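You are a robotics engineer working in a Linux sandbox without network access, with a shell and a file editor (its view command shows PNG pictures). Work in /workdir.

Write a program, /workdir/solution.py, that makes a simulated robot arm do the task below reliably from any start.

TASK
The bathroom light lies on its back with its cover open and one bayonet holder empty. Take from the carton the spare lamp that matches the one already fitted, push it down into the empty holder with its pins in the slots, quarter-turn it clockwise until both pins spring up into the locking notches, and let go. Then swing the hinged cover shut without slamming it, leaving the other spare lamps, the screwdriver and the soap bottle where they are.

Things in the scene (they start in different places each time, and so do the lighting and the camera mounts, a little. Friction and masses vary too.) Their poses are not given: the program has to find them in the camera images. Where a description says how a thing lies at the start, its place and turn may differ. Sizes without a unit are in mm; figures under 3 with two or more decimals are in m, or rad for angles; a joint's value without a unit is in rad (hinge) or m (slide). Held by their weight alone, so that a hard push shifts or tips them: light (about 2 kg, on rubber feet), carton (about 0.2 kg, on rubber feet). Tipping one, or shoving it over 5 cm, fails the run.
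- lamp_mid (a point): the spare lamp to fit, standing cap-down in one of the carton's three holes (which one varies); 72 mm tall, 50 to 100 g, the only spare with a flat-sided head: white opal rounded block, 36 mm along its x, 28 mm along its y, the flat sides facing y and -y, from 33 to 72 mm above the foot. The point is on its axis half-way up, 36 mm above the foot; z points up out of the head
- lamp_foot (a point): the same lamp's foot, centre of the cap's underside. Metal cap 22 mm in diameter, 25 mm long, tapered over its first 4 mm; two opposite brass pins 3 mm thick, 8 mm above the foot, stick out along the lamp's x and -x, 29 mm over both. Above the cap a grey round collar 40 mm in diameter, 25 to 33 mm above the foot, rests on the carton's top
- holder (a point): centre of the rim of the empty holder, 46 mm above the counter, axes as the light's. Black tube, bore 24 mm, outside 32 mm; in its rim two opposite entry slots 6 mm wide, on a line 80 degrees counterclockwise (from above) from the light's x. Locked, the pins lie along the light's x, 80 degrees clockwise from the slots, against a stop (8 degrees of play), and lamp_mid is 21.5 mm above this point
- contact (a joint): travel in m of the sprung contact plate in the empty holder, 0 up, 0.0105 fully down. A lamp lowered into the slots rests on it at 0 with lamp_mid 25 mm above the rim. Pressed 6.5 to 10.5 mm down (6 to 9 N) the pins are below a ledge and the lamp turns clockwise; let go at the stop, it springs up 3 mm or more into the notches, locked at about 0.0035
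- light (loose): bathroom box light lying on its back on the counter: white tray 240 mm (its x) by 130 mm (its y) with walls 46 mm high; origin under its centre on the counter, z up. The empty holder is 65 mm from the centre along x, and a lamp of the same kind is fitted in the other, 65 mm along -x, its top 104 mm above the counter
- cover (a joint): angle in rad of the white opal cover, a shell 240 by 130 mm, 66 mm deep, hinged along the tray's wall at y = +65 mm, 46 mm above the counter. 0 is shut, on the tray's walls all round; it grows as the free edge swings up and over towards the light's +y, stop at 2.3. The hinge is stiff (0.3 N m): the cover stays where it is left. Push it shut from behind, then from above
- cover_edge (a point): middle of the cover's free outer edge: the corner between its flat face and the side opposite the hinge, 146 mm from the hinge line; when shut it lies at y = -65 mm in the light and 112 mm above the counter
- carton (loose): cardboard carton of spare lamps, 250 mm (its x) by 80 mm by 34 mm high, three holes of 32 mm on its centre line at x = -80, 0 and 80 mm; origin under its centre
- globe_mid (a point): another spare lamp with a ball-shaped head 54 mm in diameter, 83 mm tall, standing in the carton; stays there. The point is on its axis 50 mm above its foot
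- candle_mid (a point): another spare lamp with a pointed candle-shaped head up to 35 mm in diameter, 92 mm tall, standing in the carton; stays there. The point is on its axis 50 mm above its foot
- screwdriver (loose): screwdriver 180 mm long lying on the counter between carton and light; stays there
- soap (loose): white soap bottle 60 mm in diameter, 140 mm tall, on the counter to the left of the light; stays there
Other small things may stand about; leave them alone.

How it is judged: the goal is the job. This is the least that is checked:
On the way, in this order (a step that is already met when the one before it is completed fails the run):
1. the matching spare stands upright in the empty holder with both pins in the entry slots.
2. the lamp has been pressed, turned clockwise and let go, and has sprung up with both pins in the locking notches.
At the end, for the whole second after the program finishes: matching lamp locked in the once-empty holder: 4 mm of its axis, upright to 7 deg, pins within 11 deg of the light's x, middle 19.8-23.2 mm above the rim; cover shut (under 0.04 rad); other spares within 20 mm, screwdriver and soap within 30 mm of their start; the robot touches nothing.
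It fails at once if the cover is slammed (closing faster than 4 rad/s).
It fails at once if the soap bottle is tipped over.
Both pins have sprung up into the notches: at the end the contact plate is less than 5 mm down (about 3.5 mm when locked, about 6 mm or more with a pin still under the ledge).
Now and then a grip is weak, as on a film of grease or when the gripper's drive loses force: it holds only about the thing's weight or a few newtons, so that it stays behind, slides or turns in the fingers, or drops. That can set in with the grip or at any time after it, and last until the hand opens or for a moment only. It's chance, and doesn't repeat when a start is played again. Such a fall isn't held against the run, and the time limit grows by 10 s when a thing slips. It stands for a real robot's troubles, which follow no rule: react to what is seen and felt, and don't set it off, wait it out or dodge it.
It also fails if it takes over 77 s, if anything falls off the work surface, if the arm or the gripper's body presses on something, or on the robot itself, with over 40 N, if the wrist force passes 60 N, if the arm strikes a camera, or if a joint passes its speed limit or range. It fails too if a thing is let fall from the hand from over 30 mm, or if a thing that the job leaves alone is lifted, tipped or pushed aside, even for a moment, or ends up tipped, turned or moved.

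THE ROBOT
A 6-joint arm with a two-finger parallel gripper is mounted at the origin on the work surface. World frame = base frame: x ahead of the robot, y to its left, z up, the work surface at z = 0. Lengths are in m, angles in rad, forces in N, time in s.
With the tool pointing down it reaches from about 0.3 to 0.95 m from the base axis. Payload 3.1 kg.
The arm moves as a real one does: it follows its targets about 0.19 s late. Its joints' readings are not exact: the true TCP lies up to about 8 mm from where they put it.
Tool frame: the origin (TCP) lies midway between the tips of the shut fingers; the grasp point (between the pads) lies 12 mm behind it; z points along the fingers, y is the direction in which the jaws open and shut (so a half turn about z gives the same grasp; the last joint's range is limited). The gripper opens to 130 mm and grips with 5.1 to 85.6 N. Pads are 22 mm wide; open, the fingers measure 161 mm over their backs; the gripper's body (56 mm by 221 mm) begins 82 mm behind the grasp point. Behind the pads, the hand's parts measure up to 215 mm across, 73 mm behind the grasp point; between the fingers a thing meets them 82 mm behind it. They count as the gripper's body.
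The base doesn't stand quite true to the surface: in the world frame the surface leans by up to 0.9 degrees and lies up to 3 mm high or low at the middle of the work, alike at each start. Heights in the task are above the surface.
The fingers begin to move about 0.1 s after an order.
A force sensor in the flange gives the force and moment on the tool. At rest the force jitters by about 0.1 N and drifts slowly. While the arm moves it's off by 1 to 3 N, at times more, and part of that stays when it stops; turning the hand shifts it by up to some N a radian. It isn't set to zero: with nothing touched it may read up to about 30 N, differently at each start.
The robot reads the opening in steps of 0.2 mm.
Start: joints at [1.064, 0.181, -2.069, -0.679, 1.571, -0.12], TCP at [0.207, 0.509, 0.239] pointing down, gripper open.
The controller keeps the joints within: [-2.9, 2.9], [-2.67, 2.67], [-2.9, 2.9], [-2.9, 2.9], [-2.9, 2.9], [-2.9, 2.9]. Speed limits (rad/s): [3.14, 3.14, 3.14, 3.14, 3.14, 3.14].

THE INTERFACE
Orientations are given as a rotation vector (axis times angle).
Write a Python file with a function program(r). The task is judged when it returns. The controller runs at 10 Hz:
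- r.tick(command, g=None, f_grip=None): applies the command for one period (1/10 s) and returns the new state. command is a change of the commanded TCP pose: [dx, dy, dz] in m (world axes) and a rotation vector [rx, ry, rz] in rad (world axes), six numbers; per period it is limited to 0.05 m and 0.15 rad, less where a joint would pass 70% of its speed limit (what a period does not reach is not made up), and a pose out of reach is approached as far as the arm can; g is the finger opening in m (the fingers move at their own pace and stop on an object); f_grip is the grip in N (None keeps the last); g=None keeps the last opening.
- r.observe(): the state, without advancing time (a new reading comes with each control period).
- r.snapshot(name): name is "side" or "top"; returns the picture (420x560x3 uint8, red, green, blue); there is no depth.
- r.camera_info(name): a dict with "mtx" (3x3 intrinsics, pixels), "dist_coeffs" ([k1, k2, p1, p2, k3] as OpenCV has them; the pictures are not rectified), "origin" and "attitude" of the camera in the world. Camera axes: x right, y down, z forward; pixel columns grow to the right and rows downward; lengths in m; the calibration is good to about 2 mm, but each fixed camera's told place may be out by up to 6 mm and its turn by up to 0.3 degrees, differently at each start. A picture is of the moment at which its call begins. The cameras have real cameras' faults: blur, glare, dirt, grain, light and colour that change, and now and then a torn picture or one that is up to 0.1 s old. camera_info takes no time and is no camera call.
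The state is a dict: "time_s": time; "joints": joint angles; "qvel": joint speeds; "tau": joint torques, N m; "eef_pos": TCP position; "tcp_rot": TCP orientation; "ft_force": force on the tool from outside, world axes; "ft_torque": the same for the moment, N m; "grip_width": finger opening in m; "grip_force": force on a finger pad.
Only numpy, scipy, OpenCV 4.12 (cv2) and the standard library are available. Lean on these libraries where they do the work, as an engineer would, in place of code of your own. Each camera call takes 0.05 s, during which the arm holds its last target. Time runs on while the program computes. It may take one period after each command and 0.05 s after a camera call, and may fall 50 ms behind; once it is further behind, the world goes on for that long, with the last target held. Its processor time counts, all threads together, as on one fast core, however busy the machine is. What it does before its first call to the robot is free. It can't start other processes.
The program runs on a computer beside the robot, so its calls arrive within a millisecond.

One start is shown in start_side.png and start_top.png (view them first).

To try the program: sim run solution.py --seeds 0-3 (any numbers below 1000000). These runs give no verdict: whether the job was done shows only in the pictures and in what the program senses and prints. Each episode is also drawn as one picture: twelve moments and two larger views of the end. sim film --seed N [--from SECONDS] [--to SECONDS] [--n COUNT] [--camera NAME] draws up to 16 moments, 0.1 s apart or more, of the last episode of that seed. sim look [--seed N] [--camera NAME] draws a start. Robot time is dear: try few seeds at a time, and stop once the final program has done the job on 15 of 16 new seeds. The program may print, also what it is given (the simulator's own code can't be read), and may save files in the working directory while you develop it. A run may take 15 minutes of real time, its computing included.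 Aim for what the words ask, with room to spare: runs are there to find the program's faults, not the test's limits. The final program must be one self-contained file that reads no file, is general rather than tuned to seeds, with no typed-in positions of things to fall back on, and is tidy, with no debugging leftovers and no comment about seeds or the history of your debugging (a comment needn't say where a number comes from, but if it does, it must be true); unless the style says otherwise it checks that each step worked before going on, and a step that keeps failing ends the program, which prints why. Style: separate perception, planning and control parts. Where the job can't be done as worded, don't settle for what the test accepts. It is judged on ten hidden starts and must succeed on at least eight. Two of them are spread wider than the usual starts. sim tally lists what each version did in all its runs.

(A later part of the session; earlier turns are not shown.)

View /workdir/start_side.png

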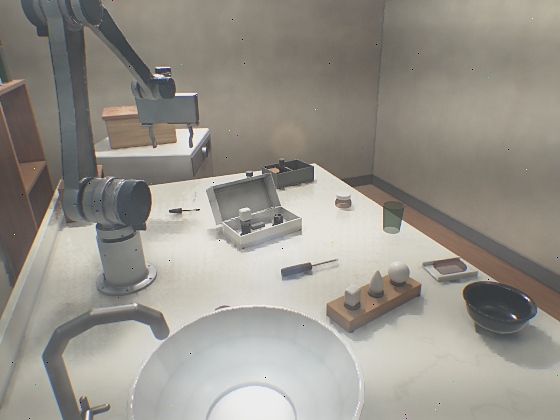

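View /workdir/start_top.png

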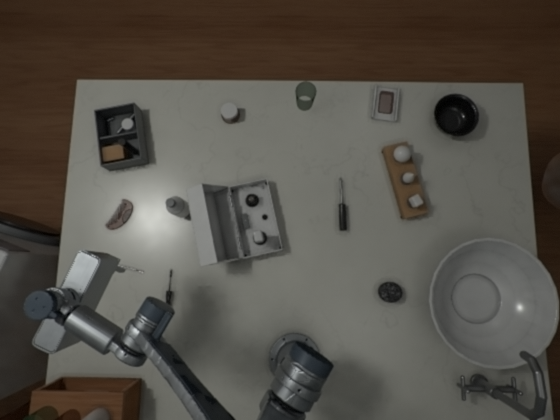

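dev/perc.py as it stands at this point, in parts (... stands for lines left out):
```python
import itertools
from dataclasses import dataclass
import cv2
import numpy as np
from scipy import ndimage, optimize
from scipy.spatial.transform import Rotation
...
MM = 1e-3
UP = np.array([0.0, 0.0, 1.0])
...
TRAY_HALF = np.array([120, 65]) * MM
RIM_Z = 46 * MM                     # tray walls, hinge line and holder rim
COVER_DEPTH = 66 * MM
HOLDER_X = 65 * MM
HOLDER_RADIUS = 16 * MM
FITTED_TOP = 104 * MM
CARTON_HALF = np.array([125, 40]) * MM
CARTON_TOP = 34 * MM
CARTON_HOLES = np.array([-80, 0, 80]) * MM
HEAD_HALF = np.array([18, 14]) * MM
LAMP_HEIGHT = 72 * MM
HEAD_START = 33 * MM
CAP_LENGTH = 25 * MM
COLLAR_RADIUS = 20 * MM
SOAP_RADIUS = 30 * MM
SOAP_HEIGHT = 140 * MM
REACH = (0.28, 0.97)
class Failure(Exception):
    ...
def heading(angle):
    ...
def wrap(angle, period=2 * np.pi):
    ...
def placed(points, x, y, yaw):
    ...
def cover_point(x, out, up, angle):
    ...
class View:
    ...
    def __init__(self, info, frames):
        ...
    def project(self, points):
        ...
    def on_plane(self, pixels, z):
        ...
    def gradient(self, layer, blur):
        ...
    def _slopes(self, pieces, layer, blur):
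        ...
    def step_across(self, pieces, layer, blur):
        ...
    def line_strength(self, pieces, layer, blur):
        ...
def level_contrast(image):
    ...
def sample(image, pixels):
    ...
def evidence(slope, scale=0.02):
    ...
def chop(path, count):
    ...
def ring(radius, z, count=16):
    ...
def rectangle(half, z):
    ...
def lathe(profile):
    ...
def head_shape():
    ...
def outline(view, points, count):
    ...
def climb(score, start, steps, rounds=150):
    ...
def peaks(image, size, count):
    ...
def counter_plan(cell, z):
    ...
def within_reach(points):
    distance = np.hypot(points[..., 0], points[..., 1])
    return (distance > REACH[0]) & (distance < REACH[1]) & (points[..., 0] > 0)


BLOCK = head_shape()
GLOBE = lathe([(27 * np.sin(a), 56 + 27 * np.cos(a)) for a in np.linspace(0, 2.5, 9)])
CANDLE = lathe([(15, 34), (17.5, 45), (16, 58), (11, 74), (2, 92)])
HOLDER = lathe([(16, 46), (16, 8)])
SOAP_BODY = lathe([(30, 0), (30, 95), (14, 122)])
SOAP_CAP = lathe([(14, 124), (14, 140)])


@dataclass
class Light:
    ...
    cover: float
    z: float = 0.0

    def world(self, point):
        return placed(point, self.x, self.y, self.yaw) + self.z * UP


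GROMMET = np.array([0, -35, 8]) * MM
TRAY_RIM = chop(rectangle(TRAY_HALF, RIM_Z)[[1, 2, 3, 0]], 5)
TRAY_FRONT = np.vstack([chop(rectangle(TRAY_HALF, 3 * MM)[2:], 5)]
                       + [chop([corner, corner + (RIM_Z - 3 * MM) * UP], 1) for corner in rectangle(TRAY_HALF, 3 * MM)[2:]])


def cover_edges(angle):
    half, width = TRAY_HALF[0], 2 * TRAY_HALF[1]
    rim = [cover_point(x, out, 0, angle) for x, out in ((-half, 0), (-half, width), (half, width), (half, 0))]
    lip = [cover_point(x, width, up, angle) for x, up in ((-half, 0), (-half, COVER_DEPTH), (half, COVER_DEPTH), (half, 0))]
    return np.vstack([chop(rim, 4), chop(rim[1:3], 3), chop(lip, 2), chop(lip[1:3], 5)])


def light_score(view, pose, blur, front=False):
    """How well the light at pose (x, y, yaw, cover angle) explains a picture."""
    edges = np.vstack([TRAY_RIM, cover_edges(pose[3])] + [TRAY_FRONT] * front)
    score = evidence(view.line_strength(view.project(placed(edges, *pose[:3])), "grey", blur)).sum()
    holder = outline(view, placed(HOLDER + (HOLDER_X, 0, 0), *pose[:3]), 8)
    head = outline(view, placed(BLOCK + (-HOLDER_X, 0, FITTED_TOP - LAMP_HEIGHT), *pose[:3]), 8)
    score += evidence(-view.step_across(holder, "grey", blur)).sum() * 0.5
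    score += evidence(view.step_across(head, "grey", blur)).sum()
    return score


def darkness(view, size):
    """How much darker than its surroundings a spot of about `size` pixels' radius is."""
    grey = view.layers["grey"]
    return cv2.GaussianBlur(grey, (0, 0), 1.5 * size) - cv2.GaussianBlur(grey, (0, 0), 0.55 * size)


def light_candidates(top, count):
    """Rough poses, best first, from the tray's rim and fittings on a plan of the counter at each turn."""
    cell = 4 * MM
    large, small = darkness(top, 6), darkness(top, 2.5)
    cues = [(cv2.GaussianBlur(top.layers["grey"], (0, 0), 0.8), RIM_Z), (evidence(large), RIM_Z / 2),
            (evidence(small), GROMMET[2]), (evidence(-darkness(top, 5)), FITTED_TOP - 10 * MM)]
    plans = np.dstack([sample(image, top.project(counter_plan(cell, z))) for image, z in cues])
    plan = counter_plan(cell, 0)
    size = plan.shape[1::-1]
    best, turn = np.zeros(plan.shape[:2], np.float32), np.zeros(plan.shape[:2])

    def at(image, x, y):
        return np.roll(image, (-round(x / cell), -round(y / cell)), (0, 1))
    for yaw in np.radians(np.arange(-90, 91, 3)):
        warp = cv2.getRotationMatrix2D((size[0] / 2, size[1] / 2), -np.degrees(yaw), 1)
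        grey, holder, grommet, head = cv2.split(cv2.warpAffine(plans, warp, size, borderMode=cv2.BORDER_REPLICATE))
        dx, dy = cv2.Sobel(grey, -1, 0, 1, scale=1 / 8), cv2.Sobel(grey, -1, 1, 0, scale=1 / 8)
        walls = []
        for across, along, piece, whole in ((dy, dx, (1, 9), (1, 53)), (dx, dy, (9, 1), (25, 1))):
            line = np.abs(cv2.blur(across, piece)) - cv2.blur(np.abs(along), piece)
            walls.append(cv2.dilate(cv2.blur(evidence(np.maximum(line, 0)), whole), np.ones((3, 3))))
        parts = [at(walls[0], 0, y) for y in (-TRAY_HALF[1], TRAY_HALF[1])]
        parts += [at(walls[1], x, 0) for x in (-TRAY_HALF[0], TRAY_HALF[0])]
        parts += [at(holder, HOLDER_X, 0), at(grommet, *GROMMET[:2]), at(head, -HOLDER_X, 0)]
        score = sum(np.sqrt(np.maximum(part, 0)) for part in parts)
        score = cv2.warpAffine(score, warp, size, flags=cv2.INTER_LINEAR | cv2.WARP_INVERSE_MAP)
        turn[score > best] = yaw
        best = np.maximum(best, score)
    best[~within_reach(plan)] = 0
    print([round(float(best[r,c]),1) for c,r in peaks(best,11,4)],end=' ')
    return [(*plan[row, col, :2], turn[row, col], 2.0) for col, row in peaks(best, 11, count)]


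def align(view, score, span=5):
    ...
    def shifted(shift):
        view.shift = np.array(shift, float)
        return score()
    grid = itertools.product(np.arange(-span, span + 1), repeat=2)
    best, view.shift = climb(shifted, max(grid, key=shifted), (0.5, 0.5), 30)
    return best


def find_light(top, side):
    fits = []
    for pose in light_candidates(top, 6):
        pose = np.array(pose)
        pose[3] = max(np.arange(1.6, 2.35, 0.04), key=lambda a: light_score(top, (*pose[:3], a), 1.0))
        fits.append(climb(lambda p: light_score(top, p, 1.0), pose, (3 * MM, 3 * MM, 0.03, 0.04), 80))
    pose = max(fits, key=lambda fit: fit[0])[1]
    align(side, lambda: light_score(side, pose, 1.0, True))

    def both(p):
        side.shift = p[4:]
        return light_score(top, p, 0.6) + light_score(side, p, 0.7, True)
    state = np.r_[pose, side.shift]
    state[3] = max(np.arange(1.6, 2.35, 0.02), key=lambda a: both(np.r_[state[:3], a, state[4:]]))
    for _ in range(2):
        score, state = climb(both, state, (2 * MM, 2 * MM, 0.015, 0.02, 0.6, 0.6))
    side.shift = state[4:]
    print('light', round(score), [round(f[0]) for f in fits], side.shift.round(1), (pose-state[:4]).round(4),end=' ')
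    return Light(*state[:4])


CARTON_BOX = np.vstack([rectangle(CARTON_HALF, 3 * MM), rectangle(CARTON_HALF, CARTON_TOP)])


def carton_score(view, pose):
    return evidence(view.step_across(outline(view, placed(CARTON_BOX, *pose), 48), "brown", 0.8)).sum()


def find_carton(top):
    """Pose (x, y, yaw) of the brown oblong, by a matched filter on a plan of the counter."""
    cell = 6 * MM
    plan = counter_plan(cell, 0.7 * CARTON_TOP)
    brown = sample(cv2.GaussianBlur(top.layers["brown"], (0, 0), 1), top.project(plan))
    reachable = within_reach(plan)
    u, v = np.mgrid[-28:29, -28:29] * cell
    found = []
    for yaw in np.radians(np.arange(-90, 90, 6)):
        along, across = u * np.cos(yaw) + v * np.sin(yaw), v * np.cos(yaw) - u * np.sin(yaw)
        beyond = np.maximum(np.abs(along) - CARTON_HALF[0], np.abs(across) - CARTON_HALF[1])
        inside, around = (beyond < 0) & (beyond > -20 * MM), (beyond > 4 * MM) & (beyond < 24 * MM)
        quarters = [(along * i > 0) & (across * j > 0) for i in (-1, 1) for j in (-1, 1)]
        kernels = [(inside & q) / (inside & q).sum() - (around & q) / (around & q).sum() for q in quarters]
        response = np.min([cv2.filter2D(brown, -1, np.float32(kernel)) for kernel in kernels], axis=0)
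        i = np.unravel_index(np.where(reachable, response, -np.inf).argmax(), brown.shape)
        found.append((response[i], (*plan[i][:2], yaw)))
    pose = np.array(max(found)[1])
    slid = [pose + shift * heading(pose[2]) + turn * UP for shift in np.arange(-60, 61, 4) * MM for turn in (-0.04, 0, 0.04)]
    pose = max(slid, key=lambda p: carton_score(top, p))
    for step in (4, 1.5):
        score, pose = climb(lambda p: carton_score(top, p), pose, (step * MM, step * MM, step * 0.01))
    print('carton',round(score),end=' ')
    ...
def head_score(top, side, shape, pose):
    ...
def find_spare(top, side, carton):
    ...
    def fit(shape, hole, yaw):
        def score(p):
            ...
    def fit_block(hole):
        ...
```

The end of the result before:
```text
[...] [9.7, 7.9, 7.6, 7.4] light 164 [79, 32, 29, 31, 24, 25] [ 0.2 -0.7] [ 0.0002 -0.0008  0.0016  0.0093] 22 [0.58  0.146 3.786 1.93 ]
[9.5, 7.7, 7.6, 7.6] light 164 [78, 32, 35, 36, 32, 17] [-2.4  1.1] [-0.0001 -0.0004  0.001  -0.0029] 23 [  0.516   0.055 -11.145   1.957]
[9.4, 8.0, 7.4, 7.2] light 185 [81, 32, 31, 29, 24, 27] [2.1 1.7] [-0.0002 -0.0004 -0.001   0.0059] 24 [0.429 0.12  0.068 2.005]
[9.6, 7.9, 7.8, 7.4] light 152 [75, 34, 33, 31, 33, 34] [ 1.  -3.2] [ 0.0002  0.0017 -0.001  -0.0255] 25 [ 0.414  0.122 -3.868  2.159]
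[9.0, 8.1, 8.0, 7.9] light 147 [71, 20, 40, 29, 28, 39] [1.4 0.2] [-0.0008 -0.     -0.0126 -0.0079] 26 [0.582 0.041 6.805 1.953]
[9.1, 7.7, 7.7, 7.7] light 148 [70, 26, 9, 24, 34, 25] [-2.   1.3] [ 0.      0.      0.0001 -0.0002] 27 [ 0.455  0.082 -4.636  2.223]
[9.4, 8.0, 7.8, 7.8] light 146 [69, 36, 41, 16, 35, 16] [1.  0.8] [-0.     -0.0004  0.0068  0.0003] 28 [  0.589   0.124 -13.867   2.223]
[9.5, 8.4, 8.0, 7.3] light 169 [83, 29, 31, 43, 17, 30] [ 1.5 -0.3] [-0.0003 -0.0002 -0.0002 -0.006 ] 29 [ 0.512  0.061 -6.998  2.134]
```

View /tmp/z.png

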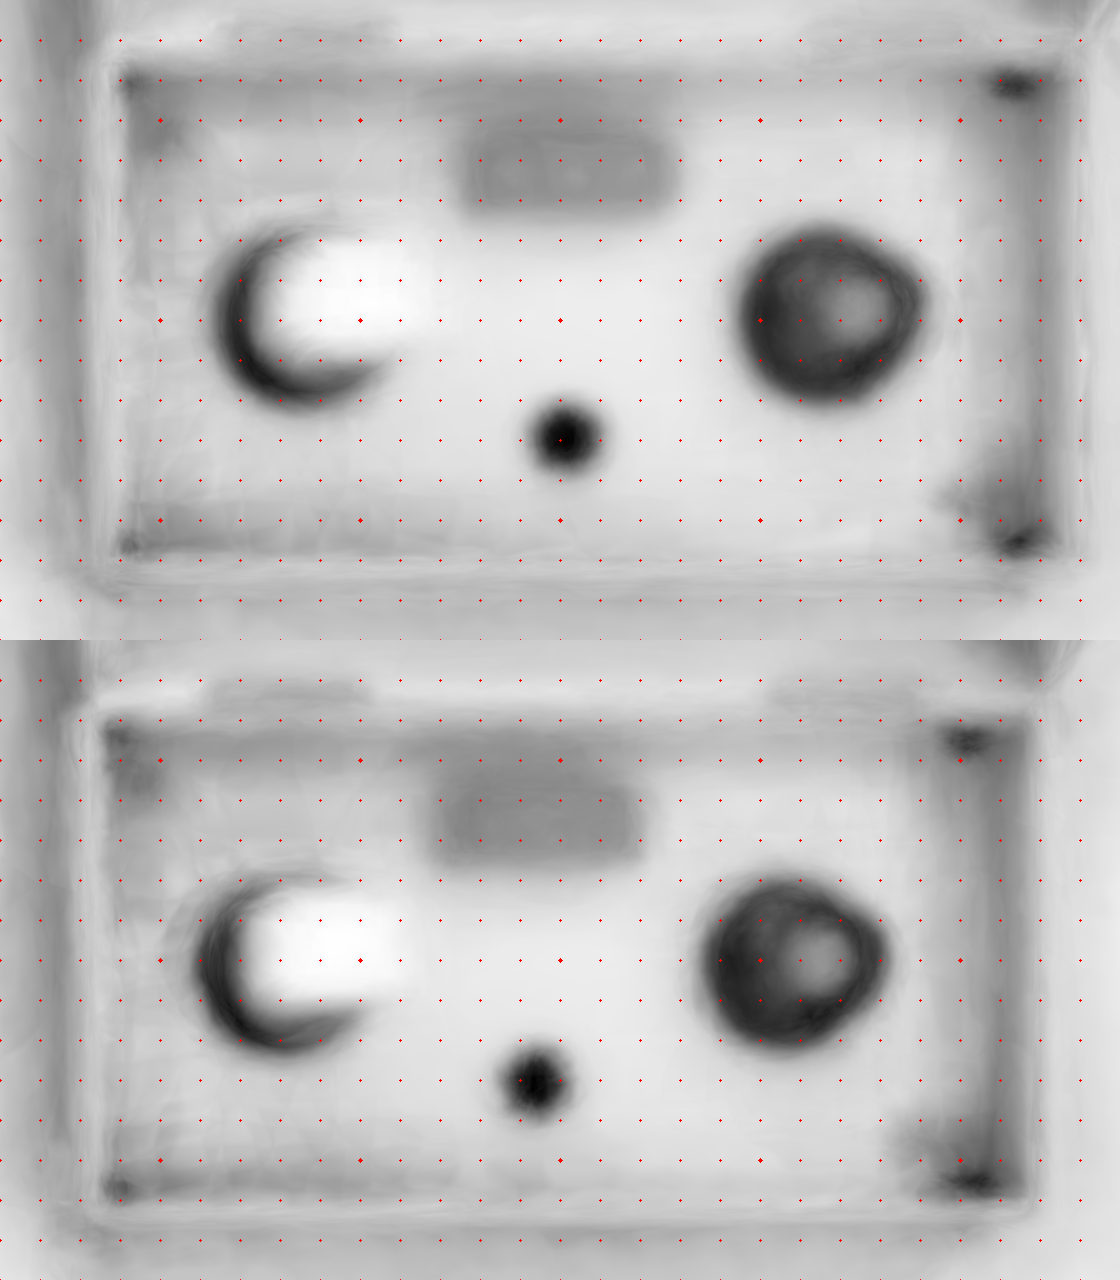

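```bash
cd /workdir; python3 - <<'E'
s=open('dev/perc.py').read()
s=s.replace("np.array([0, -35, 8]) * MM","np.array([0, -30, 8]) * MM")
s=s.replace("HOLDER = lathe([(16, 46), (16, 8)])","HOLDER = lathe([(16, 46), (21.5, 10), (21.5, 6)])\nTUBE = lathe([(16, 46), (16, 20)])")
s=s.replace("TRAY_RIM = chop(rectangle(TRAY_HALF, RIM_Z)[[1, 2, 3, 0]], 5)","TRAY_RIM = chop(rectangle(TRAY_HALF - 3 * MM, RIM_Z)[[0, 1, 2, 3, 0]], 4)")
a=s.index('def light_score'); b=s.index('def darkness')
s=s[:a]+'''def light_score(view, pose, blur, from_above):
    """How well the light at pose (x, y, yaw, cover angle) explains a picture."""
    def brighter(points, count):
        return evidence(view.step_across(outline(view, placed(points, *pose[:3]), count), "grey", blur))
    edges = np.vstack([TRAY_RIM, cover_edges(pose[3])] + ([] if from_above else [TRAY_FRONT]))
    score = evidence(view.line_strength(view.project(placed(edges, *pose[:3])), "grey", blur)).sum()
    score += brighter(BLOCK + FITTED_FOOT, 12).sum()
    if from_above:
        flange = brighter(ring(21.5 * MM, 8 * MM) - (HOLDER_X, 0, 0), 14)
        return (score - brighter(HOLDER + (HOLDER_X, 0, 0), 16).sum() - brighter(ring(8 * MM, 0) + GROMMET, 8).sum()
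                - np.sort(flange)[:7].sum())
    return score - brighter(TUBE + (HOLDER_X, 0, 0), 10).sum() - brighter(TUBE - (HOLDER_X, 0, 0), 10).sum()


'''+s[b:]
s=s.replace("GROMMET = np","FITTED_FOOT = np.array([-HOLDER_X, 0, FITTED_TOP - LAMP_HEIGHT])\nGROMMET = np")
a=s.index('def find_light'); b=s.index('CARTON_BOX')
s=s[:a]+'''def find_light(top, side):
    openings = np.arange(1.6, 2.33, 0.04)
    fits = []
    for pose in light_candidates(top, 5):
        pose = climb(lambda p: light_score(top, (*p, 2.0), 1.2, True), pose, (3 * MM, 3 * MM, 0.03), 40)[1]
        fits.append(max((light_score(top, (*pose, angle), 1.0, True), (*pose, angle)) for angle in openings))
    pose = max(fits)[1]
    align(side, lambda: light_score(side, pose, 1.0, False))

    def both(p):
        side.shift = p[4:]
        return light_score(top, p, 0.6, True) + light_score(side, p, 0.7, False)
    state = np.r_[pose, side.shift]
    state[3] = max(openings, key=lambda angle: both(np.r_[state[:3], angle, state[4:]]))
    for _ in range(2):
        score, state = climb(both, state, (2 * MM, 2 * MM, 0.015, 0.02, 0.6, 0.6), 120)
    side.shift = state[4:]
    print('light', round(score), [round(f[0]) for f in fits], side.shift.round(1), (pose-state[:4]).round(4),end=' ')
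    return Light(*state[:4])


def find_soap(top, side, light):
    """Place of the soap bottle, searched for on the cover's side of the light."""
    xs, ys = np.meshgrid(np.arange(-0.36, 0.36, 4 * MM), np.arange(0.14, 0.5, 4 * MM))
    places = light.world(np.c_[xs.ravel(), ys.ravel(), np.zeros(xs.size)])
    places = places[within_reach(places)]
    caps = top.project(places + 0.95 * SOAP_HEIGHT * UP)
    dark = np.zeros(top.rgb.shape[:2], np.float32)
    cols, rows = np.clip(np.rint(caps).astype(int), 0, np.array(dark.shape[::-1]) - 1).T
    dark[rows, cols] = darkness(top, 4.5)[rows, cols]

    def score(place):
        def edges(view, shape, count):
            return outline(view, shape + (*place, 0), count)
        return (evidence(-top.step_across(edges(top, SOAP_CAP, 10), "grey", 0.8)).mean()
                + evidence(top.line_strength(edges(top, SOAP_BODY, 16), "grey", 0.8)).mean()
                + evidence(-side.step_across(edges(side, SOAP_CAP, 8), "grey", 0.8)).mean() * 0.5
                + evidence(side.line_strength(edges(side, SOAP_BODY, 16), "grey", 0.8)).mean() * 0.5)
    spots = top.on_plane(peaks(dark, 5, 40), 0.95 * SOAP_HEIGHT)[:, :2]
    likely = sorted(spots, key=score, reverse=True)[:8]
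    ff=sorted((climb(score, spot, (3 * MM, 3 * MM), 25) for spot in likely), key=lambda fit: -fit[0])
    print('soap',[(round(float(f[0]),1),f[1].round(2)) for f in ff[:3]],end=' ')
    return ff[0][1]


'''+s[b:]
s=s.replace("(*plan[row, col, :2], turn[row, col], 2.0)","(*plan[row, col, :2], turn[row, col])")
s=s.replace("    print([round(float(best[r,c]),1) for c,r in peaks(best,11,4)],end=' ')\n","")
open('dev/perc.py','w').write(s)
E
cat > dev/t2.py <<'E'
exec(open('/workdir/dev/tp.py').read().split('A=[]')[0])
A=[]
for s in range(30):
    d=L(s); top,side=[View(d['info'][n],d[n]) for n in('top','side')]; t=time.process_time()
    l=find_light(top,side); so=find_soap(top,side,l)
    loc=(np.r_[so,0]-l.world([0,0,0]))@np.array([heading(l.yaw),heading(l.yaw+np.pi/2)]).T
    print('\n  ',s,np.round([l.x,l.y,np.degrees(l.yaw),l.cover],3),'soap',loc.round(3),'gap %.3f'%(loc[1]-.03-cover_point(0,.13,.066,l.cover)[1]),'%.2f'%(time.process_time()-t))
    e=np.vstack([TRAY_RIM,cover_edges(l.cover)])
    A.append(np.hstack([tile(v,l.world([0,.13,.07]),np.vstack([v.project(l.world(e)),outline(v,SOAP_BODY+(*so,0),16),outline(v,SOAP_CAP+(*so,0),8)]),87,1) for v in(top,side)]))
cv2.imwrite(f'/tmp/A.png',np.vstack([np.hstack(A[i:i+5]) for i in range(0,30,5)]))
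E
OMP_NUM_THREADS=1 python3 dev/t2.py | sed 's/array//g'
```

View /tmp/A.png

```text
light 253 [119, 42, 56, 47, 41] [-1.7 -0.2] [ 0.0008  0.0023  0.0011 -0.0192] soap [(3.4, ([0.47, 0.4 ])), (2.4, ([0.2 , 0.45])), (2.0, ([0.49, 0.34]))] 
   0 [  0.497   0.135 -13.862   2.059] soap [-0.087  0.25 ] gap 0.036 0.80
light 257 [122, 42, 47, 35, 47] [3.5 2.1] [-0.0012  0.0033  0.0054 -0.0542] soap [(5.2, ([0.42, 0.35])), (2.7, ([0.29, 0.28])), (2.5, ([0.19, 0.45]))] 
   1 [ 0.609  0.05  13.303  2.094] soap [-0.113  0.336] gap 0.118 0.76
light 295 [151, 52, 40, 56, 47] [-1.4 -1.4] [-0.0003  0.0001  0.0088 -0.0114] soap [(3.6, ([0.5 , 0.39])), (2.1, ([0.49, 0.36])), (2.0, ([0.79, 0.23]))] 
   2 [  0.525   0.146 -11.782   2.131] soap [-0.073  0.238] gap 0.018 0.75
light 279 [139, 47, 43, 40, 34] [0.2 1.4] [-0.0009  0.0012 -0.0041 -0.0018] soap [(4.9, ([0.46, 0.36])), (2.4, ([0.19, 0.43])), (2.3, ([0.28, 0.27]))] 
   3 [ 0.564 -0.01   2.341  2.122] soap [-0.084  0.373] gap 0.154 0.77
light 260 [129, 66, 41, 47, 53] [1.  0.2] [ 0.0004 -0.0007 -0.0033 -0.0216] soap [(3.7, ([0.45, 0.43])), (2.5, ([0.47, 0.52])), (2.3, ([0.73, 0.19]))] 
   4 [  0.645   0.016 -12.07    1.982] soap [-0.278  0.368] gap 0.161 0.73
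light 279 [139, 42, 49, 40, 45] [-0.4 -1.9] [-0.0003  0.0016  0.0005 -0.0157] soap [(4.5, ([0.5 , 0.36])), (2.1, ([0.48, 0.53])), (1.9, ([0.9 , 0.24]))] 
   5 [ 0.648  0.067 -6.216  2.176] soap [-0.18   0.278] gap 0.055 0.76
light 273 [127, 48, 41, 46, 61] [ 1.1 -1.5] [ 0.0004  0.0002  0.0008 -0.009 ] soap [(4.5, ([0.45, 0.4 ])), (2.2, ([0.41, 0.57])), (2.0, ([0.18, 0.45]))] 
   6 [ 0.426  0.096 -3.567  2.209] soap [0.009 0.3  ] gap 0.075 0.75
light 241 [124, 53, 39, 44, 50] [-1.5 -1. ] [-0.0016  0.0007  0.0037 -0.0293] soap [(4.6, ([0.47, 0.4 ])), (2.8, ([0.69, 0.26])), (2.1, ([0.66, 0.61]))] 
   7 [ 0.57   0.141 -7.575  2.189] soap [-0.129  0.243] gap 0.019 0.77
light 265 [129, 45, 44, 47, 47] [0.1 1.2] [-0.0013  0.0007  0.0056  0.0258] soap [(3.7, ([0.43, 0.38])), (2.6, ([0.19, 0.43])), (2.1, ([0.26, 0.26]))] 
   8 [0.537 0.131 8.316 2.134] soap [-0.074  0.264] gap 0.044 0.76
light 277 [136, 53, 45, 48, 40] [-3.4 -0.4] [-0.0008  0.0013  0.0088 -0.0357] soap [(4.8, ([0.44, 0.38])), (2.2, ([0.48, 0.53])), (1.9, ([0.43, 0.31]))] 
   9 [0.64  0.091 7.804 2.116] soap [-0.158  0.31 ] gap 0.091 0.79
light 272 [137, 54, 39, 47, 40] [-1.  -2.2] [ 0.0003  0.0014  0.0096 -0.0115] soap [(5.4, ([0.47, 0.41])), (2.4, ([0.74, 0.17])), (2.4, ([0.74, 0.17]))] 
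   10 [  0.633   0.057 -10.271   2.172] soap [-0.227  0.315] gap 0.092 0.79
light 233 [106, 46, 41, 43, 42] [ 1.3 -1.8] [ 0.0001  0.001   0.0016 -0.0356] soap [(4.9, ([0.42, 0.39])), (2.3, ([0.35, 0.27])), (2.2, ([0.4 , 0.57]))] 
   11 [  0.595   0.09  -13.48    2.036] soap [-0.239  0.255] gap 0.043 0.76
light 269 [138, 59, 38, 61, 45] [-2.7 -0.8] [-0.0002  0.0017 -0.002  -0.0184] soap [(4.2, ([0.51, 0.4 ])), (2.7, ([0.19, 0.44])), (2.2, ([0.28, 0.53]))] 
   12 [ 0.474  0.05  -8.748  2.058] soap [-0.016  0.353] gap 0.139 0.78
light 288 [142, 47, 43, 37, 45] [-1.7  0.2] [-0.      0.0023  0.0089 -0.0325] soap [(4.6, ([0.49, 0.32])), (2.3, ([0.3 , 0.28])), (2.2, ([0.62, 0.46]))] 
   13 [ 0.544  0.052 -7.     2.073] soap [-0.09   0.263] gap 0.048 0.80
light 261 [133, 35, 50, 48, 50] [0.6 2.5] [ 0.     -0.0011 -0.0075  0.0252] soap [(4.1, ([0.42, 0.37])), (2.3, ([0.18, 0.45])), (2.0, ([0.09, 0.42]))] 
   14 [ 0.455 -0.003 11.024  1.975] soap [0.037 0.372] gap 0.166 0.75
light 256 [132, 58, 35, 54, 33] [0.7 0. ] [ 0.0004  0.0006  0.0166 -0.0408] soap [(3.0, ([0.58, 0.44])), (2.7, ([0.19, 0.44])), (2.0, ([0.41, 0.57]))] 
   15 [  0.517   0.19  -13.185   2.081] soap [0.001 0.255] gap 0.039 0.80
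light 271 [138, 38, 37, 44, 43] [ 0.1 -1.7] [-0.     -0.0008 -0.0047  0.0123] soap [(3.7, ([0.41, 0.41])), (2.4, ([0.4 , 0.56])), (2.3, ([0.47, 0.52]))] 
   16 [ 0.551  0.12  -3.68   1.988] soap [-0.162  0.276] gap 0.068 0.74
light 286 [140, 44, 56, 41, 42] [ 1.3 -0.3] [-0.0001 -0.0011 -0.0018  0.0267] soap [(4.5, ([0.42, 0.34])), (2.2, ([0.47, 0.53])), (2.1, ([0.41, 0.57]))] 
   17 [ 0.56   0.123 -3.672  1.973] soap [-0.158  0.21 ] gap 0.003 0.78
light 255 [124, 48, 42, 42, 39] [-0.7 -2.5] [-0.     -0.0026  0.0016  0.0066] soap [(4.9, ([0.45, 0.39])), (2.3, ([0.41, 0.57])), (2.2, ([0.79, 0.17]))] 
   18 [  0.598   0.055 -12.136   1.913] soap [-0.218  0.3  ] gap 0.100 0.80
light 272 [143, 64, 36, 54, 44] [-0.3 -0.3] [ 0.0001  0.0011  0.0102 -0.0205] soap [(4.1, ([0.49, 0.4 ])), (2.4, ([0.17, 0.46])), (2.2, ([0.41, 0.57]))] 
   19 [  0.437   0.149 -12.262   2.261] soap [-0.001  0.253] gap 0.025 0.79
light 261 [131, 44, 46, 40, 44] [-0.1  0.8] [-0.0002 -0.0008 -0.0052  0.015 ] soap [(4.2, ([0.49, 0.36])), (2.4, ([0.19, 0.43])), (2.3, ([0.41, 0.57]))] 
   20 [0.487 0.078 0.915 1.985] soap [0.009 0.282] gap 0.075 0.80
light 281 [135, 55, 37, 47, 40] [-1.5  2.5] [-0.0008 -0.0005 -0.0087  0.0181] soap [(4.9, ([0.46, 0.39])), (2.9, ([0.3 , 0.28])), (2.3, ([0.75, 0.19]))] 
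   21 [  0.593   0.042 -11.567   1.982] soap [-0.2    0.319] gap 0.111 0.79
light 280 [138, 64, 40, 46, 50] [-0.5 -1.4] [-0.     -0.0019 -0.0083  0.0072] soap [(4.1, ([0.44, 0.41])), (2.4, ([0.68, 0.32])), (2.3, ([0.27, 0.27]))] 
   22 [0.583 0.145 4.499 1.953] soap [-0.119  0.271] gap 0.066 0.80
light 278 [139, 54, 53, 56, 37] [-1.9  1. ] [-0.0004 -0.0012 -0.0042  0.0018] soap [(4.4, ([0.39, 0.37])), (2.6, ([0.78, 0.19])), (2.1, ([0.48, 0.53]))] 
   23 [  0.517   0.055 -10.772   1.958] soap [-0.186  0.29 ] gap 0.085 0.74
light 300 [146, 50, 37, 41, 41] [1.9 2.2] [ 0.0004 -0.0003  0.0004 -0.003 ] soap [(4.3, ([0.48, 0.44])), (2.3, ([0.6 , 0.46])), (2.1, ([0.78, 0.55]))] 
   24 [0.43  0.12  0.112 2.003] soap [0.055 0.318] gap 0.109 0.74
light 263 [137, 57, 34, 46, 40] [ 2.4 -2. ] [ 0.0002  0.001   0.0108 -0.0105] soap [(3.7, ([0.46, 0.37])), (2.5, ([0.18, 0.45])), (2.1, ([0.4 , 0.57]))] 
   25 [ 0.414  0.123 -3.424  2.13 ] soap [0.034 0.253] gap 0.033 0.70
light 275 [139, 44, 67, 56, 39] [1.8 0.2] [-0.0003 -0.0024 -0.0049  0.0096] soap [(3.7, ([0.43, 0.43])), (2.4, ([0.27, 0.27])), (2.4, ([0.18, 0.43]))] 
   26 [0.58  0.041 6.042 1.95 ] soap [-0.112  0.403] gap 0.199 0.76
light 271 [136, 45, 32, 66, 43] [-1.4  0.5] [-0.0001  0.0001  0.0155 -0.0215] soap [(4.2, ([0.5 , 0.35])), (2.7, ([0.57, 0.21])), (2.4, ([0.2 , 0.43]))] 
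   27 [ 0.455  0.082 -4.654  2.221] soap [0.021 0.274] gap 0.048 0.78
light 250 [122, 36, 35, 60, 35] [1.1 0.9] [-0.0008  0.0002  0.0369 -0.0738] soap [(4.6, ([0.45, 0.38])), (2.9, ([0.72, 0.23])), (2.2, ([0.4 , 0.57]))] 
   28 [  0.591   0.122 -13.211   2.234] soap [-0.192  0.219] gap -0.008 0.77
light 279 [144, 47, 48, 33, 44] [ 0.7 -0.1] [-0.      0.0008  0.0151 -0.0099] soap [(4.7, ([0.48, 0.36])), (2.5, ([0.29, 0.27])), (2.4, ([0.77, 0.19]))] 
   29 [ 0.513  0.061 -6.414  2.13 ] soap [-0.071  0.297] gap 0.077 0.78
```

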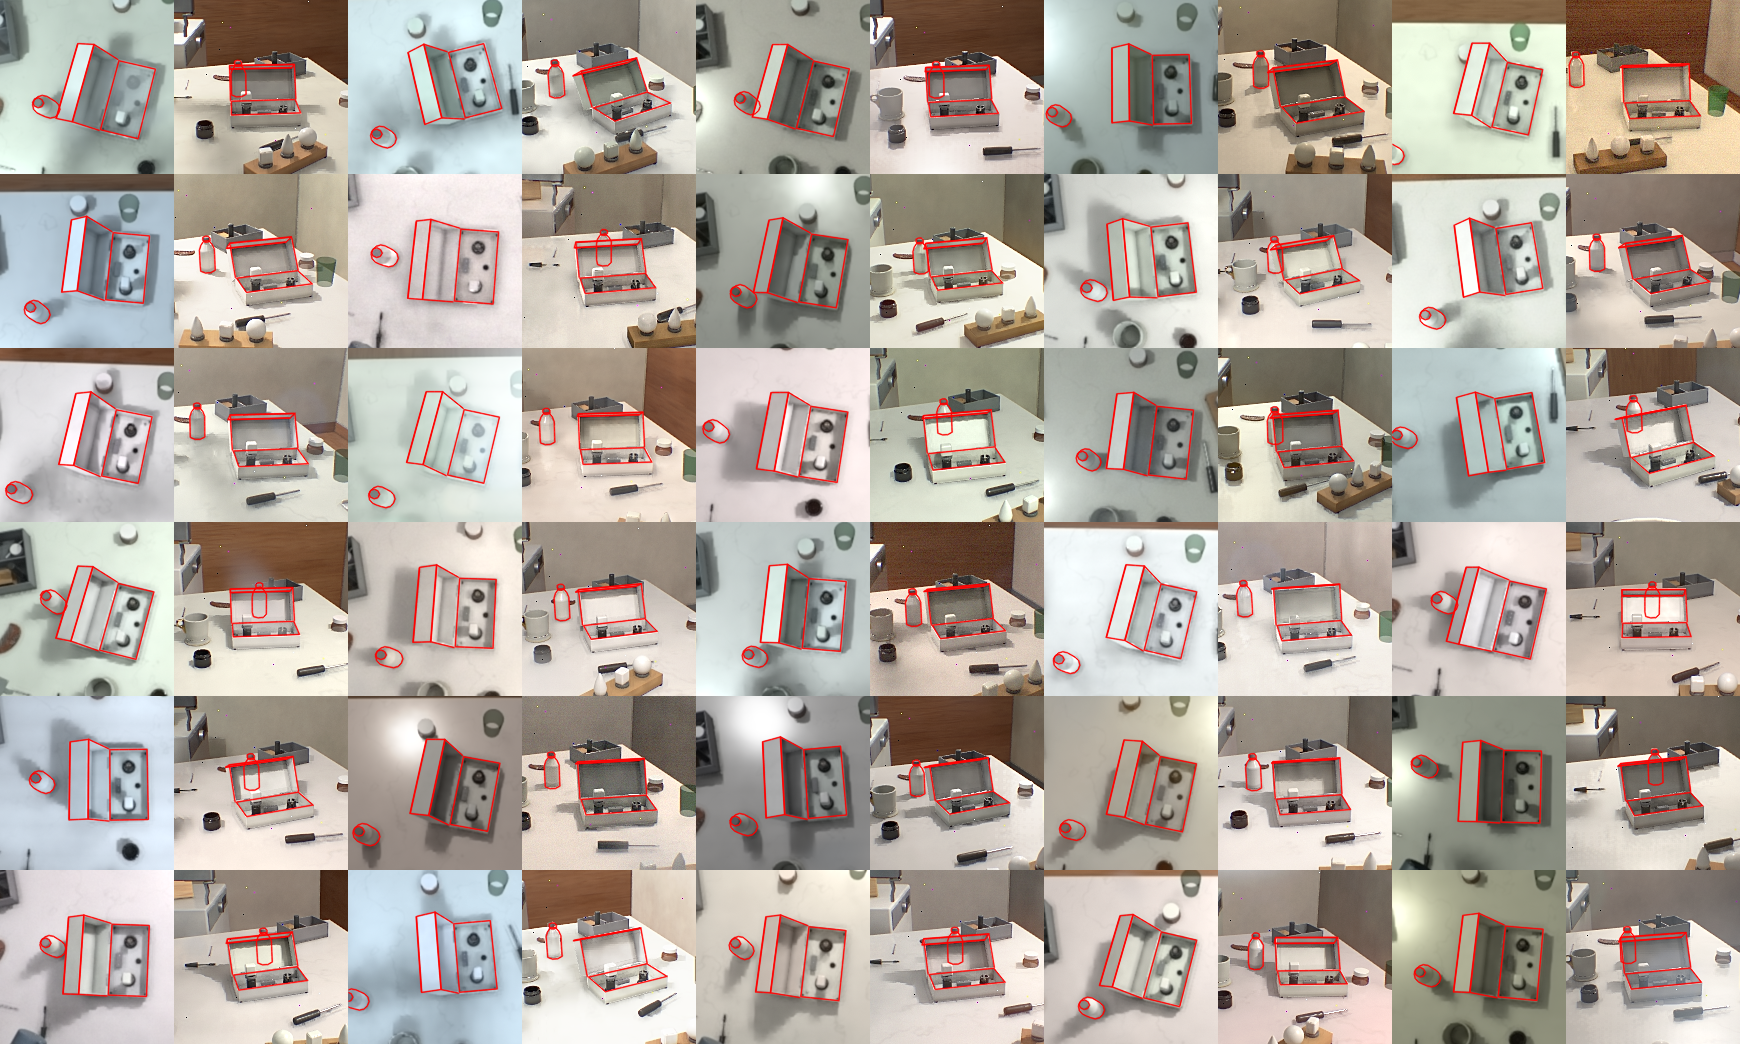

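```bash
cd /workdir; python3 - <<'E'
import re
s=open('dev/perc.py').read()
s=re.sub(r"\n +print\(.*","",s)
s=re.sub(r"    ff=sorted\(\(climb\(score, spot.*\n    return ff\[0\]\[1\]","    return max((climb(score, spot, (3 * MM, 3 * MM), 25) for spot in likely), key=lambda fit: fit[0])[1]",s)
s=re.sub(r"    h=holes.*\n    ff=.*\n","",s)
open('dev/perc.py','w').write(s)
E
cat > dev/e1_tail.py <<'E'

def down(yaw): return Rotation.from_euler('z',yaw)*Rotation.from_rotvec([np.pi,0,0])
class A:
    def __init__(s,r):
        s.r=r; s.s=r.observe(); s.p=s.s['eef_pos'].copy(); s.R=Rotation.from_rotvec(s.s['tcp_rot']); s.log=[]; s.g=None
    def step(s,p=None,R=None,g=None,f=None,v=False):
        p=s.p if p is None else np.array(p); R=s.R if R is None else R
        s.s=s.r.tick(np.r_[p-s.p,(R*s.R.inv()).as_rotvec()],g,f); s.p,s.R=p,R
        if v:
            print('%.1f'%s.s['time_s'],'c',(s.p*1e3).round(1),'e',((s.s['eef_pos']-s.p)*1e3).round(2),'F',(s.s['ft_force']-s.f0).round(2),'M',(s.s['ft_torque']-s.m0).round(3),'w %.1f'%(s.s['grip_width']*1e3),'gf %.1f'%s.s['grip_force'])
    def tare(s): s.f0=s.s['ft_force'].copy(); s.m0=s.s['ft_torque'].copy()
    def move(s,p,R,n,g=None,v=False):
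        p0,R0=s.p,s.R; w=(R*R0.inv()).as_rotvec()
        for i in range(1,n+1):
            u=(1-np.cos(np.pi*i/n))/2
            s.step(p0+(p-p0)*u,Rotation.from_rotvec(w*u)*R0,g,v=v)
    def wait(s,n,**k):
        for i in range(n): s.step(**k)
    def F(s): return s.s['ft_force']-s.f0
def program(r):
    np.set_printoptions(suppress=True,linewidth=200)
    fr={n:[] for n in('top','side')}
    for i in range(5):
        for n in fr: fr[n].append(r.snapshot(n))
    top,side=[View(r.camera_info(n),fr[n]) for n in fr]
    l=find_light(top,side); print(l)
    a=A(r); a.tare()
    a.wait(8,g=0.0,f=10,v=True)
    t=l.world([-HOLDER_X,0,FITTED_TOP])
    a.move(t+.13*UP,down(l.yaw),22); a.move(t+.02*UP,down(l.yaw),8); a.wait(5,v=True); a.tare()
    print('rot err',(Rotation.from_rotvec(a.s['tcp_rot'])*a.R.inv()).as_rotvec(),a.s['joints'])
    for i in range(35):
        a.step(a.p-.001*UP,v=i<3 or i>10)
        if a.F()[2]>3: break
    a.wait(4,v=True)
    z=a.s['eef_pos'][2]; print('top',z-.104)
    a.move(a.p+.015*UP,a.R,3); a.wait(8,g=.07,f=5.1,v=True)
    a.move(a.p-.028*UP,a.R,6); a.wait(4); a.tare()
    w=.07
    for i in range(25):
        w-=.002; a.step(g=w,v=i>6)
        if np.linalg.norm(a.F()[:2])>2: break
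    a.wait(5,v=True); a.wait(3,g=.075,v=True)
    a.move(a.p+.03*UP,a.R,5); a.wait(2); a.tare(); a.move(a.p,down(l.yaw+np.pi/2),16); a.wait(4,v=True);a.move(a.p-.03*UP,a.R,5); a.wait(4); a.tare()
    a.wait(10,g=.040,v=True); a.wait(3,g=.075)
E
cat dev/perc.py dev/e1_tail.py > dev/e1.py; sim run dev/e1.py --seeds 1
```

```text
seed 1: ran (19.77 s, 0.88 s of it while the program computed)
  peaks (forces smoothed over 0.04 s; joint_speed as a share of its limit): {'wrist_N': 24.16, 'joint_speed': 0.48}
  printed:
    Light(x=np.float64(0.6089770909531204), y=np.float64(0.05010278052911739), yaw=np.float64(0.2321853452947772), cover=np.float64(2.0941705074216004), z=0.0)
    1.5 c [205.9 507.4 233.9] e [ 0. -0.  0.] F [ 0.38 -0.05  0.12] M [-0.006 -0.028 -0.018] w 130.4 gf 0.0
    1.6 c [205.9 507.4 233.9] e [ 0.01 -0.   -0.  ] F [ 0.34 -0.18 -0.19] M [ 0.01  -0.018 -0.015] w 111.8 gf 0.0
    1.7 c [205.9 507.4 233.9] e [ 0.01 -0.01 -0.  ] F [-0.06 -0.18 -0.27] M [-0.019 -0.01  -0.023] w 83.1 gf 0.0
    1.8 c [205.9 507.4 233.9] e [ 0.02 -0.01 -0.  ] F [ 0.15 -0.03  0.01] M [ 0.012 -0.024 -0.025] w 53.4 gf 0.0
    1.9 c [205.9 507.4 233.9] e [ 0.02 -0.01 -0.  ] F [ 0.44 -0.23 -0.26] M [-0.008 -0.007 -0.026] w 23.4 gf 0.0
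    2.0 c [205.9 507.4 233.9] e [ 0.02 -0.01 -0.  ] F [ 0.14 -0.44 -0.05] M [-0.011 -0.004 -0.023] w 3.3 gf 0.0
    2.1 c [205.9 507.4 233.9] e [ 0.02 -0.01  0.  ] F [ 0.15 -0.24 -0.07] M [-0.001 -0.007 -0.013] w 0.6 gf 0.0
    2.2 c [205.9 507.4 233.9] e [ 0.02 -0.01  0.  ] F [0.12 0.01 0.34] M [ 0.003 -0.002 -0.022] w 0.6 gf 0.0
    5.3 c [545.7  35.1 124. ] e [ 2.32  4.95 11.66] F [-2.53 -0.72 -0.9 ] M [ 0.064  0.053 -0.061] w 0.6 gf 0.0
    5.4 c [545.7  35.1 124. ] e [2.19 4.25 7.39] F [-3.33 -0.94 -0.7 ] M [ 0.052  0.047 -0.077] w 0.6 gf 0.0
    5.5 c [545.7  35.1 124. ] e [2.1  3.47 5.89] F [-3.43 -0.9   0.08] M [ 0.063  0.052 -0.09 ] w 0.6 gf 0.0
    5.6 c [545.7  35.1 124. ] e [1.97 2.88 5.31] F [-3.09 -0.93  0.26] M [ 0.047  0.037 -0.08 ] w 0.6 gf 0.0
    5.7 c [545.7  35.1 124. ] e [1.84 2.48 5.02] F [-3.22 -0.48  0.28] M [ 0.062  0.064 -0.066] w 0.6 gf 0.0
    rot err [-0.00041762 -0.01158414  0.00099567] [-0.05187741  0.39123605 -2.23173829 -1.06376813  1.57098572 -0.28505734]
    5.8 c [545.7  35.1 123. ] e [1.76 2.24 5.82] F [-0.46 -0.02  0.21] M [ 0.003 -0.018 -0.011] w 0.6 gf 0.0
    5.9 c [545.7  35.1 122. ] e [1.7  2.11 6.26] F [-0.38 -0.55 -0.01] M [-0.002 -0.004  0.   ] w 0.6 gf 0.0
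    6.0 c [545.7  35.1 121. ] e [1.63 2.05 6.36] F [-0.88 -0.15 -0.  ] M [-0.006 -0.005 -0.018] w 0.6 gf 0.0
    6.9 c [545.7  35.1 112. ] e [1.56 1.98 6.38] F [ 0.35  0.25 -0.1 ] M [-0.007 -0.016 -0.003] w 0.6 gf 0.0
    7.0 c [545.7  35.1 111. ] e [1.56 1.99 6.37] F [0.12 0.11 0.07] M [-0.001 -0.017  0.003] w 0.6 gf 0.0
    7.1 c [545.7  35.1 110. ] e [1.55 1.99 6.37] F [ 0.43 -0.21  0.3 ] M [-0.005  0.004  0.002] w 0.6 gf 0.0
    7.2 c [545.7  35.1 109. ] e [1.56 1.99 6.38] F [ 0.12 -0.12 -0.24] M [ 0.002 -0.003  0.004] w 0.6 gf 0.0
    7.3 c [545.7  35.1 108. ] e [1.56 1.99 6.38] F [ 0.23 -0.78 -0.33] M [-0.018 -0.018 -0.003] w 0.6 gf 0.0
    7.4 c [545.7  35.1 107. ] e [1.56 1.98 6.38] F [-0.16 -0.42  0.11] M [-0.013 -0.04  -0.022] w 0.6 gf 0.0
    7.5 c [545.7  35.1 106. ] e [1.56 1.99 6.38] F [-0.22 -0.33  0.32] M [ 0.004 -0.029 -0.017] w 0.6 gf 0.0
    7.6 c [545.7  35.1 105. ] e [1.56 1.99 6.38] F [-0.22 -0.41  0.12] M [-0.011 -0.016 -0.001] w 0.6 gf 0.0
    7.7 c [545.7  35.1 104. ] e [1.56 1.99 6.37] F [ 0.19 -0.58 -0.05] M [ 0.001 -0.    -0.001] w 0.6 gf 0.0
    7.8 c [545.7  35.1 103. ] e [1.55 1.99 6.37] F [ 0.39 -0.32  0.4 ] M [ 0.002 -0.023 -0.016] w 0.6 gf 0.0
    7.9 c [545.7  35.1 102. ] e [1.56 1.99 6.38] F [ 0.46 -0.28 -0.06] M [-0.021 -0.025 -0.012] w 0.6 gf 0.0
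    8.0 c [545.7  35.1 101. ] e [1.56 1.98 6.38] F [ 0.7  -0.57  0.19] M [-0.014 -0.007 -0.013] w 0.6 gf 0.0
    8.1 c [545.7  35.1 100. ] e [1.56 1.98 6.38] F [ 0.17 -0.21  0.42] M [-0.003 -0.03  -0.005] w 0.6 gf 0.0
    8.2 c [545.7  35.1  99. ] e [1.56 1.99 6.38] F [ 0.41 -0.11  0.53] M [ 0.003 -0.013  0.001] w 0.6 gf 0.0
    8.3 c [545.7  35.1  98. ] e [1.55 1.99 6.37] F [-0.26 -0.26  0.06] M [-0.007 -0.017 -0.013] w 0.6 gf 0.0
    8.4 c [545.7  35.1  97. ] e [1.62 1.98 6.49] F [-3.2  -0.42  5.49] M [ 0.046  0.72  -0.006] w 0.6 gf 2.7
    8.5 c [545.7  35.1  97. ] e [1.74 1.97 6.34] F [-10.38  -0.14  15.17] M [0.124 2.274 0.027] w 0.6 gf 7.7
    8.6 c [545.7  35.1  97. ] e [1.77 1.97 6.3 ] F [-13.05  -0.22  18.55] M [0.132 2.79  0.036] w 0.6 gf 9.3
    8.7 c [545.7  35.1  97. ] e [1.78 1.97 6.29] F [-13.68   0.05  19.6 ] M [0.151 2.951 0.044] w 0.6 gf 9.8
    8.8 c [545.7  35.1  97. ] e [1.78 1.98 6.28] F [-14.03  -0.    19.48] M [0.155 2.999 0.041] w 0.6 gf 9.9
    top -0.0007223183165129959
    9.2 c [545.7  35.1 112. ] e [ 0.56  2.02 -1.04] F [ 0.64 -0.42  0.06] M [-0.007 -0.021 -0.006] w 0.6 gf 0.0
    9.3 c [545.7  35.1 112. ] e [1.05 1.99 2.15] F [-0.08  0.25 -0.53] M [ 0.005 -0.006 -0.002] w 19.0 gf 0.0
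    9.4 c [545.7  35.1 112. ] e [1.19 1.98 3.43] F [-0.28 -0.68 -0.35] M [ 0.004 -0.002 -0.005] w 47.6 gf 0.0
    9.5 c [545.7  35.1 112. ] e [1.29 1.98 3.98] F [ 0.04 -0.18 -0.43] M [ 0.    -0.009 -0.011] w 67.0 gf 0.0
    9.6 c [545.7  35.1 112. ] e [1.38 1.97 4.24] F [ 0.1  -0.   -0.29] M [-0.013 -0.023 -0.006] w 69.6 gf 0.0
    9.7 c [545.7  35.1 112. ] e [1.44 1.97 4.39] F [ 0.3   0.19 -0.52] M [-0.003 -0.005 -0.004] w 69.9 gf 0.0
    9.8 c [545.7  35.1 112. ] e [1.49 1.97 4.47] F [-0.11  0.11 -0.27] M [ 0.01   0.001 -0.008] w 69.9 gf 0.0
    9.9 c [545.7  35.1 112. ] e [1.51 1.96 4.51] F [-0.03  0.16 -0.26] M [ 0.002 -0.021  0.001] w 69.9 gf 0.0
    11.7 c [545.7  35.1  84. ] e [1.56 1.96 4.57] F [ 0.39 -0.37  0.14] M [ 0.003  0.013 -0.017] w 56.4 gf 0.0
    11.8 c [545.7  35.1  84. ] e [1.56 1.96 4.57] F [ 0.31 -0.02  0.03] M [-0.007  0.001 -0.013] w 54.3 gf 0.0
    11.9 c [545.7  35.1  84. ] e [1.56 1.96 4.57] F [ 0.25 -0.21 -0.02] M [-0.003 -0.011 -0.022] w 52.3 gf 0.0
    12.0 c [545.7  35.1  84. ] e [1.56 1.97 4.57] F [-0.07 -0.19 -0.08] M [ 0.006 -0.004 -0.027] w 50.2 gf 0.0
    12.1 c [545.7  35.1  84. ] e [1.55 1.96 4.57] F [ 0.02 -0.24 -0.11] M [ 0.     0.008 -0.031] w 48.4 gf 0.0
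    12.2 c [545.7  35.1  84. ] e [1.55 1.96 4.57] F [-0.11 -0.35 -0.04] M [-0.005  0.011 -0.023] w 46.3 gf 0.0
    12.3 c [545.7  35.1  84. ] e [1.56 1.97 4.57] F [ 0.2  -0.36 -0.07] M [-0.007  0.005 -0.006] w 44.3 gf 0.0
    12.4 c [545.7  35.1  84. ] e [1.55 1.96 4.57] F [ 0.17 -0.32 -0.11] M [ 0.005 -0.    -0.014] w 42.2 gf 0.0
    12.5 c [545.7  35.1  84. ] e [1.56 1.68 4.58] F [ 0.2  -0.42  0.22] M [-0.04  -0.04  -0.027] w 40.4 gf 0.1
    12.6 c [545.7  35.1  84. ] e [1.54 0.65 4.59] F [ 0.45 -0.69  0.26] M [-0.192 -0.097 -0.016] w 38.3 gf 0.5
    12.7 c [545.7  35.1  84. ] e [ 1.64 -0.84  4.59] F [-0.07 -1.21  0.87] M [-0.15  -0.008 -0.005] w 36.3 gf 0.0
    12.8 c [545.7  35.1  84. ] e [ 1.7  -1.2   4.63] F [ 1.33 -3.68 -1.14] M [-0.897 -0.392  0.009] w 34.2 gf 2.6
    12.9 c [545.7  35.1  84. ] e [ 1.73 -1.64  4.62] F [ 0.84 -5.33 -0.51] M [-1.159 -0.248 -0.025] w 32.4 gf 2.9
    13.0 c [545.7  35.1  84. ] e [ 1.74 -1.75  4.62] F [ 1.58 -6.1  -1.14] M [-1.227 -0.355 -0.006] w 32.2 gf 3.2
    13.1 c [545.7  35.1  84. ] e [ 1.74 -1.76  4.62] F [ 1.32 -5.53 -0.8 ] M [-1.226 -0.346 -0.024] w 32.0 gf 3.2
    13.2 c [545.7  35.1  84. ] e [ 1.74 -1.76  4.62] F [ 1.43 -5.92 -1.16] M [-1.223 -0.353 -0.011] w 32.0 gf 3.2
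    13.3 c [545.7  35.1  84. ] e [ 1.74 -1.76  4.62] F [ 1.16 -6.01 -1.04] M [-1.212 -0.37  -0.014] w 32.0 gf 3.2
    13.4 c [545.7  35.1  84. ] e [ 1.74 -1.76  4.62] F [ 1.42 -5.66 -0.89] M [-1.21  -0.373 -0.02 ] w 32.0 gf 3.2
    13.5 c [545.7  35.1  84. ] e [1.66 2.11 4.58] F [-0.5   1.17  0.37] M [ 0.156  0.006 -0.018] w 50.6 gf 0.0
    13.6 c [545.7  35.1  84. ] e [1.66 1.59 4.55] F [-0.32 -0.21 -0.04] M [-0.016  0.012 -0.018] w 71.2 gf 0.0
    16.0 c [545.7  35.1 114. ] e [1.3  2.98 4.38] F [ 4.57  1.65 -0.26] M [-0.104 -0.11   0.119] w 75.0 gf 0.0
    16.1 c [545.7  35.1 114. ] e [1.35 2.89 4.42] F [ 4.37  1.61 -0.4 ] M [-0.09  -0.105  0.122] w 75.0 gf 0.0
    16.2 c [545.7  35.1 114. ] e [1.42 2.62 4.47] F [ 4.42  1.73 -0.08] M [-0.093 -0.116  0.132] w 75.0 gf 0.0
    16.3 c [545.7  35.1 114. ] e [1.48 2.36 4.51] F [ 4.63  2.   -0.09] M [-0.089 -0.134  0.112] w 75.0 gf 0.0
    17.3 c [545.7  35.1  84. ] e [1.67 1.95 4.77] F [-0.32  0.07  0.67] M [-0.007 -0.003 -0.021] w 75.0 gf 0.0
    17.4 c [545.7  35.1  84. ] e [1.63 1.95 4.7 ] F [-0.14 -0.11  0.  ] M [-0.01   0.023 -0.02 ] w 56.5 gf 0.0
    17.5 c [545.7  35.1  84. ] e [1.61 1.95 4.65] F [-0.14  0.16  0.38] M [-0.019 -0.005 -0.011] w 42.0 gf 0.0
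    17.6 c [545.7  35.1  84. ] e [1.58 1.95 4.61] F [-0.21 -0.09  0.21] M [-0.019  0.005 -0.008] w 40.2 gf 0.0
    17.7 c [545.7  35.1  84. ] e [1.57 1.96 4.59] F [-0.36 -0.21  0.3 ] M [-0.014 -0.002 -0.018] w 40.0 gf 0.0
    17.8 c [545.7  35.1  84. ] e [1.56 1.95 4.58] F [ 0.01 -0.    0.32] M [ 0.     0.012 -0.015] w 40.0 gf 0.0
    17.9 c [545.7  35.1  84. ] e [1.56 1.95 4.57] F [-0.21 -0.32  0.15] M [-0.021 -0.008 -0.025] w 40.0 gf 0.0
    18.0 c [545.7  35.1  84. ] e [1.56 1.96 4.57] F [-0.05 -0.07  0.37] M [-0.008 -0.012 -0.012] w 40.0 gf 0.0
    18.1 c [545.7  35.1  84. ] e [1.56 1.98 4.57] F [0.09 0.19 0.6 ] M [-0.008 -0.01  -0.01 ] w 40.0 gf 0.0
    18.2 c [545.7  35.1  84. ] e [1.56 1.99 4.57] F [-0.04 -0.23  0.22] M [-0.003 -0.009 -0.008] w 40.0 gf 0.0
seed 1 drawn, picture: /workdir/pics/film_31_1.png
1 run
```

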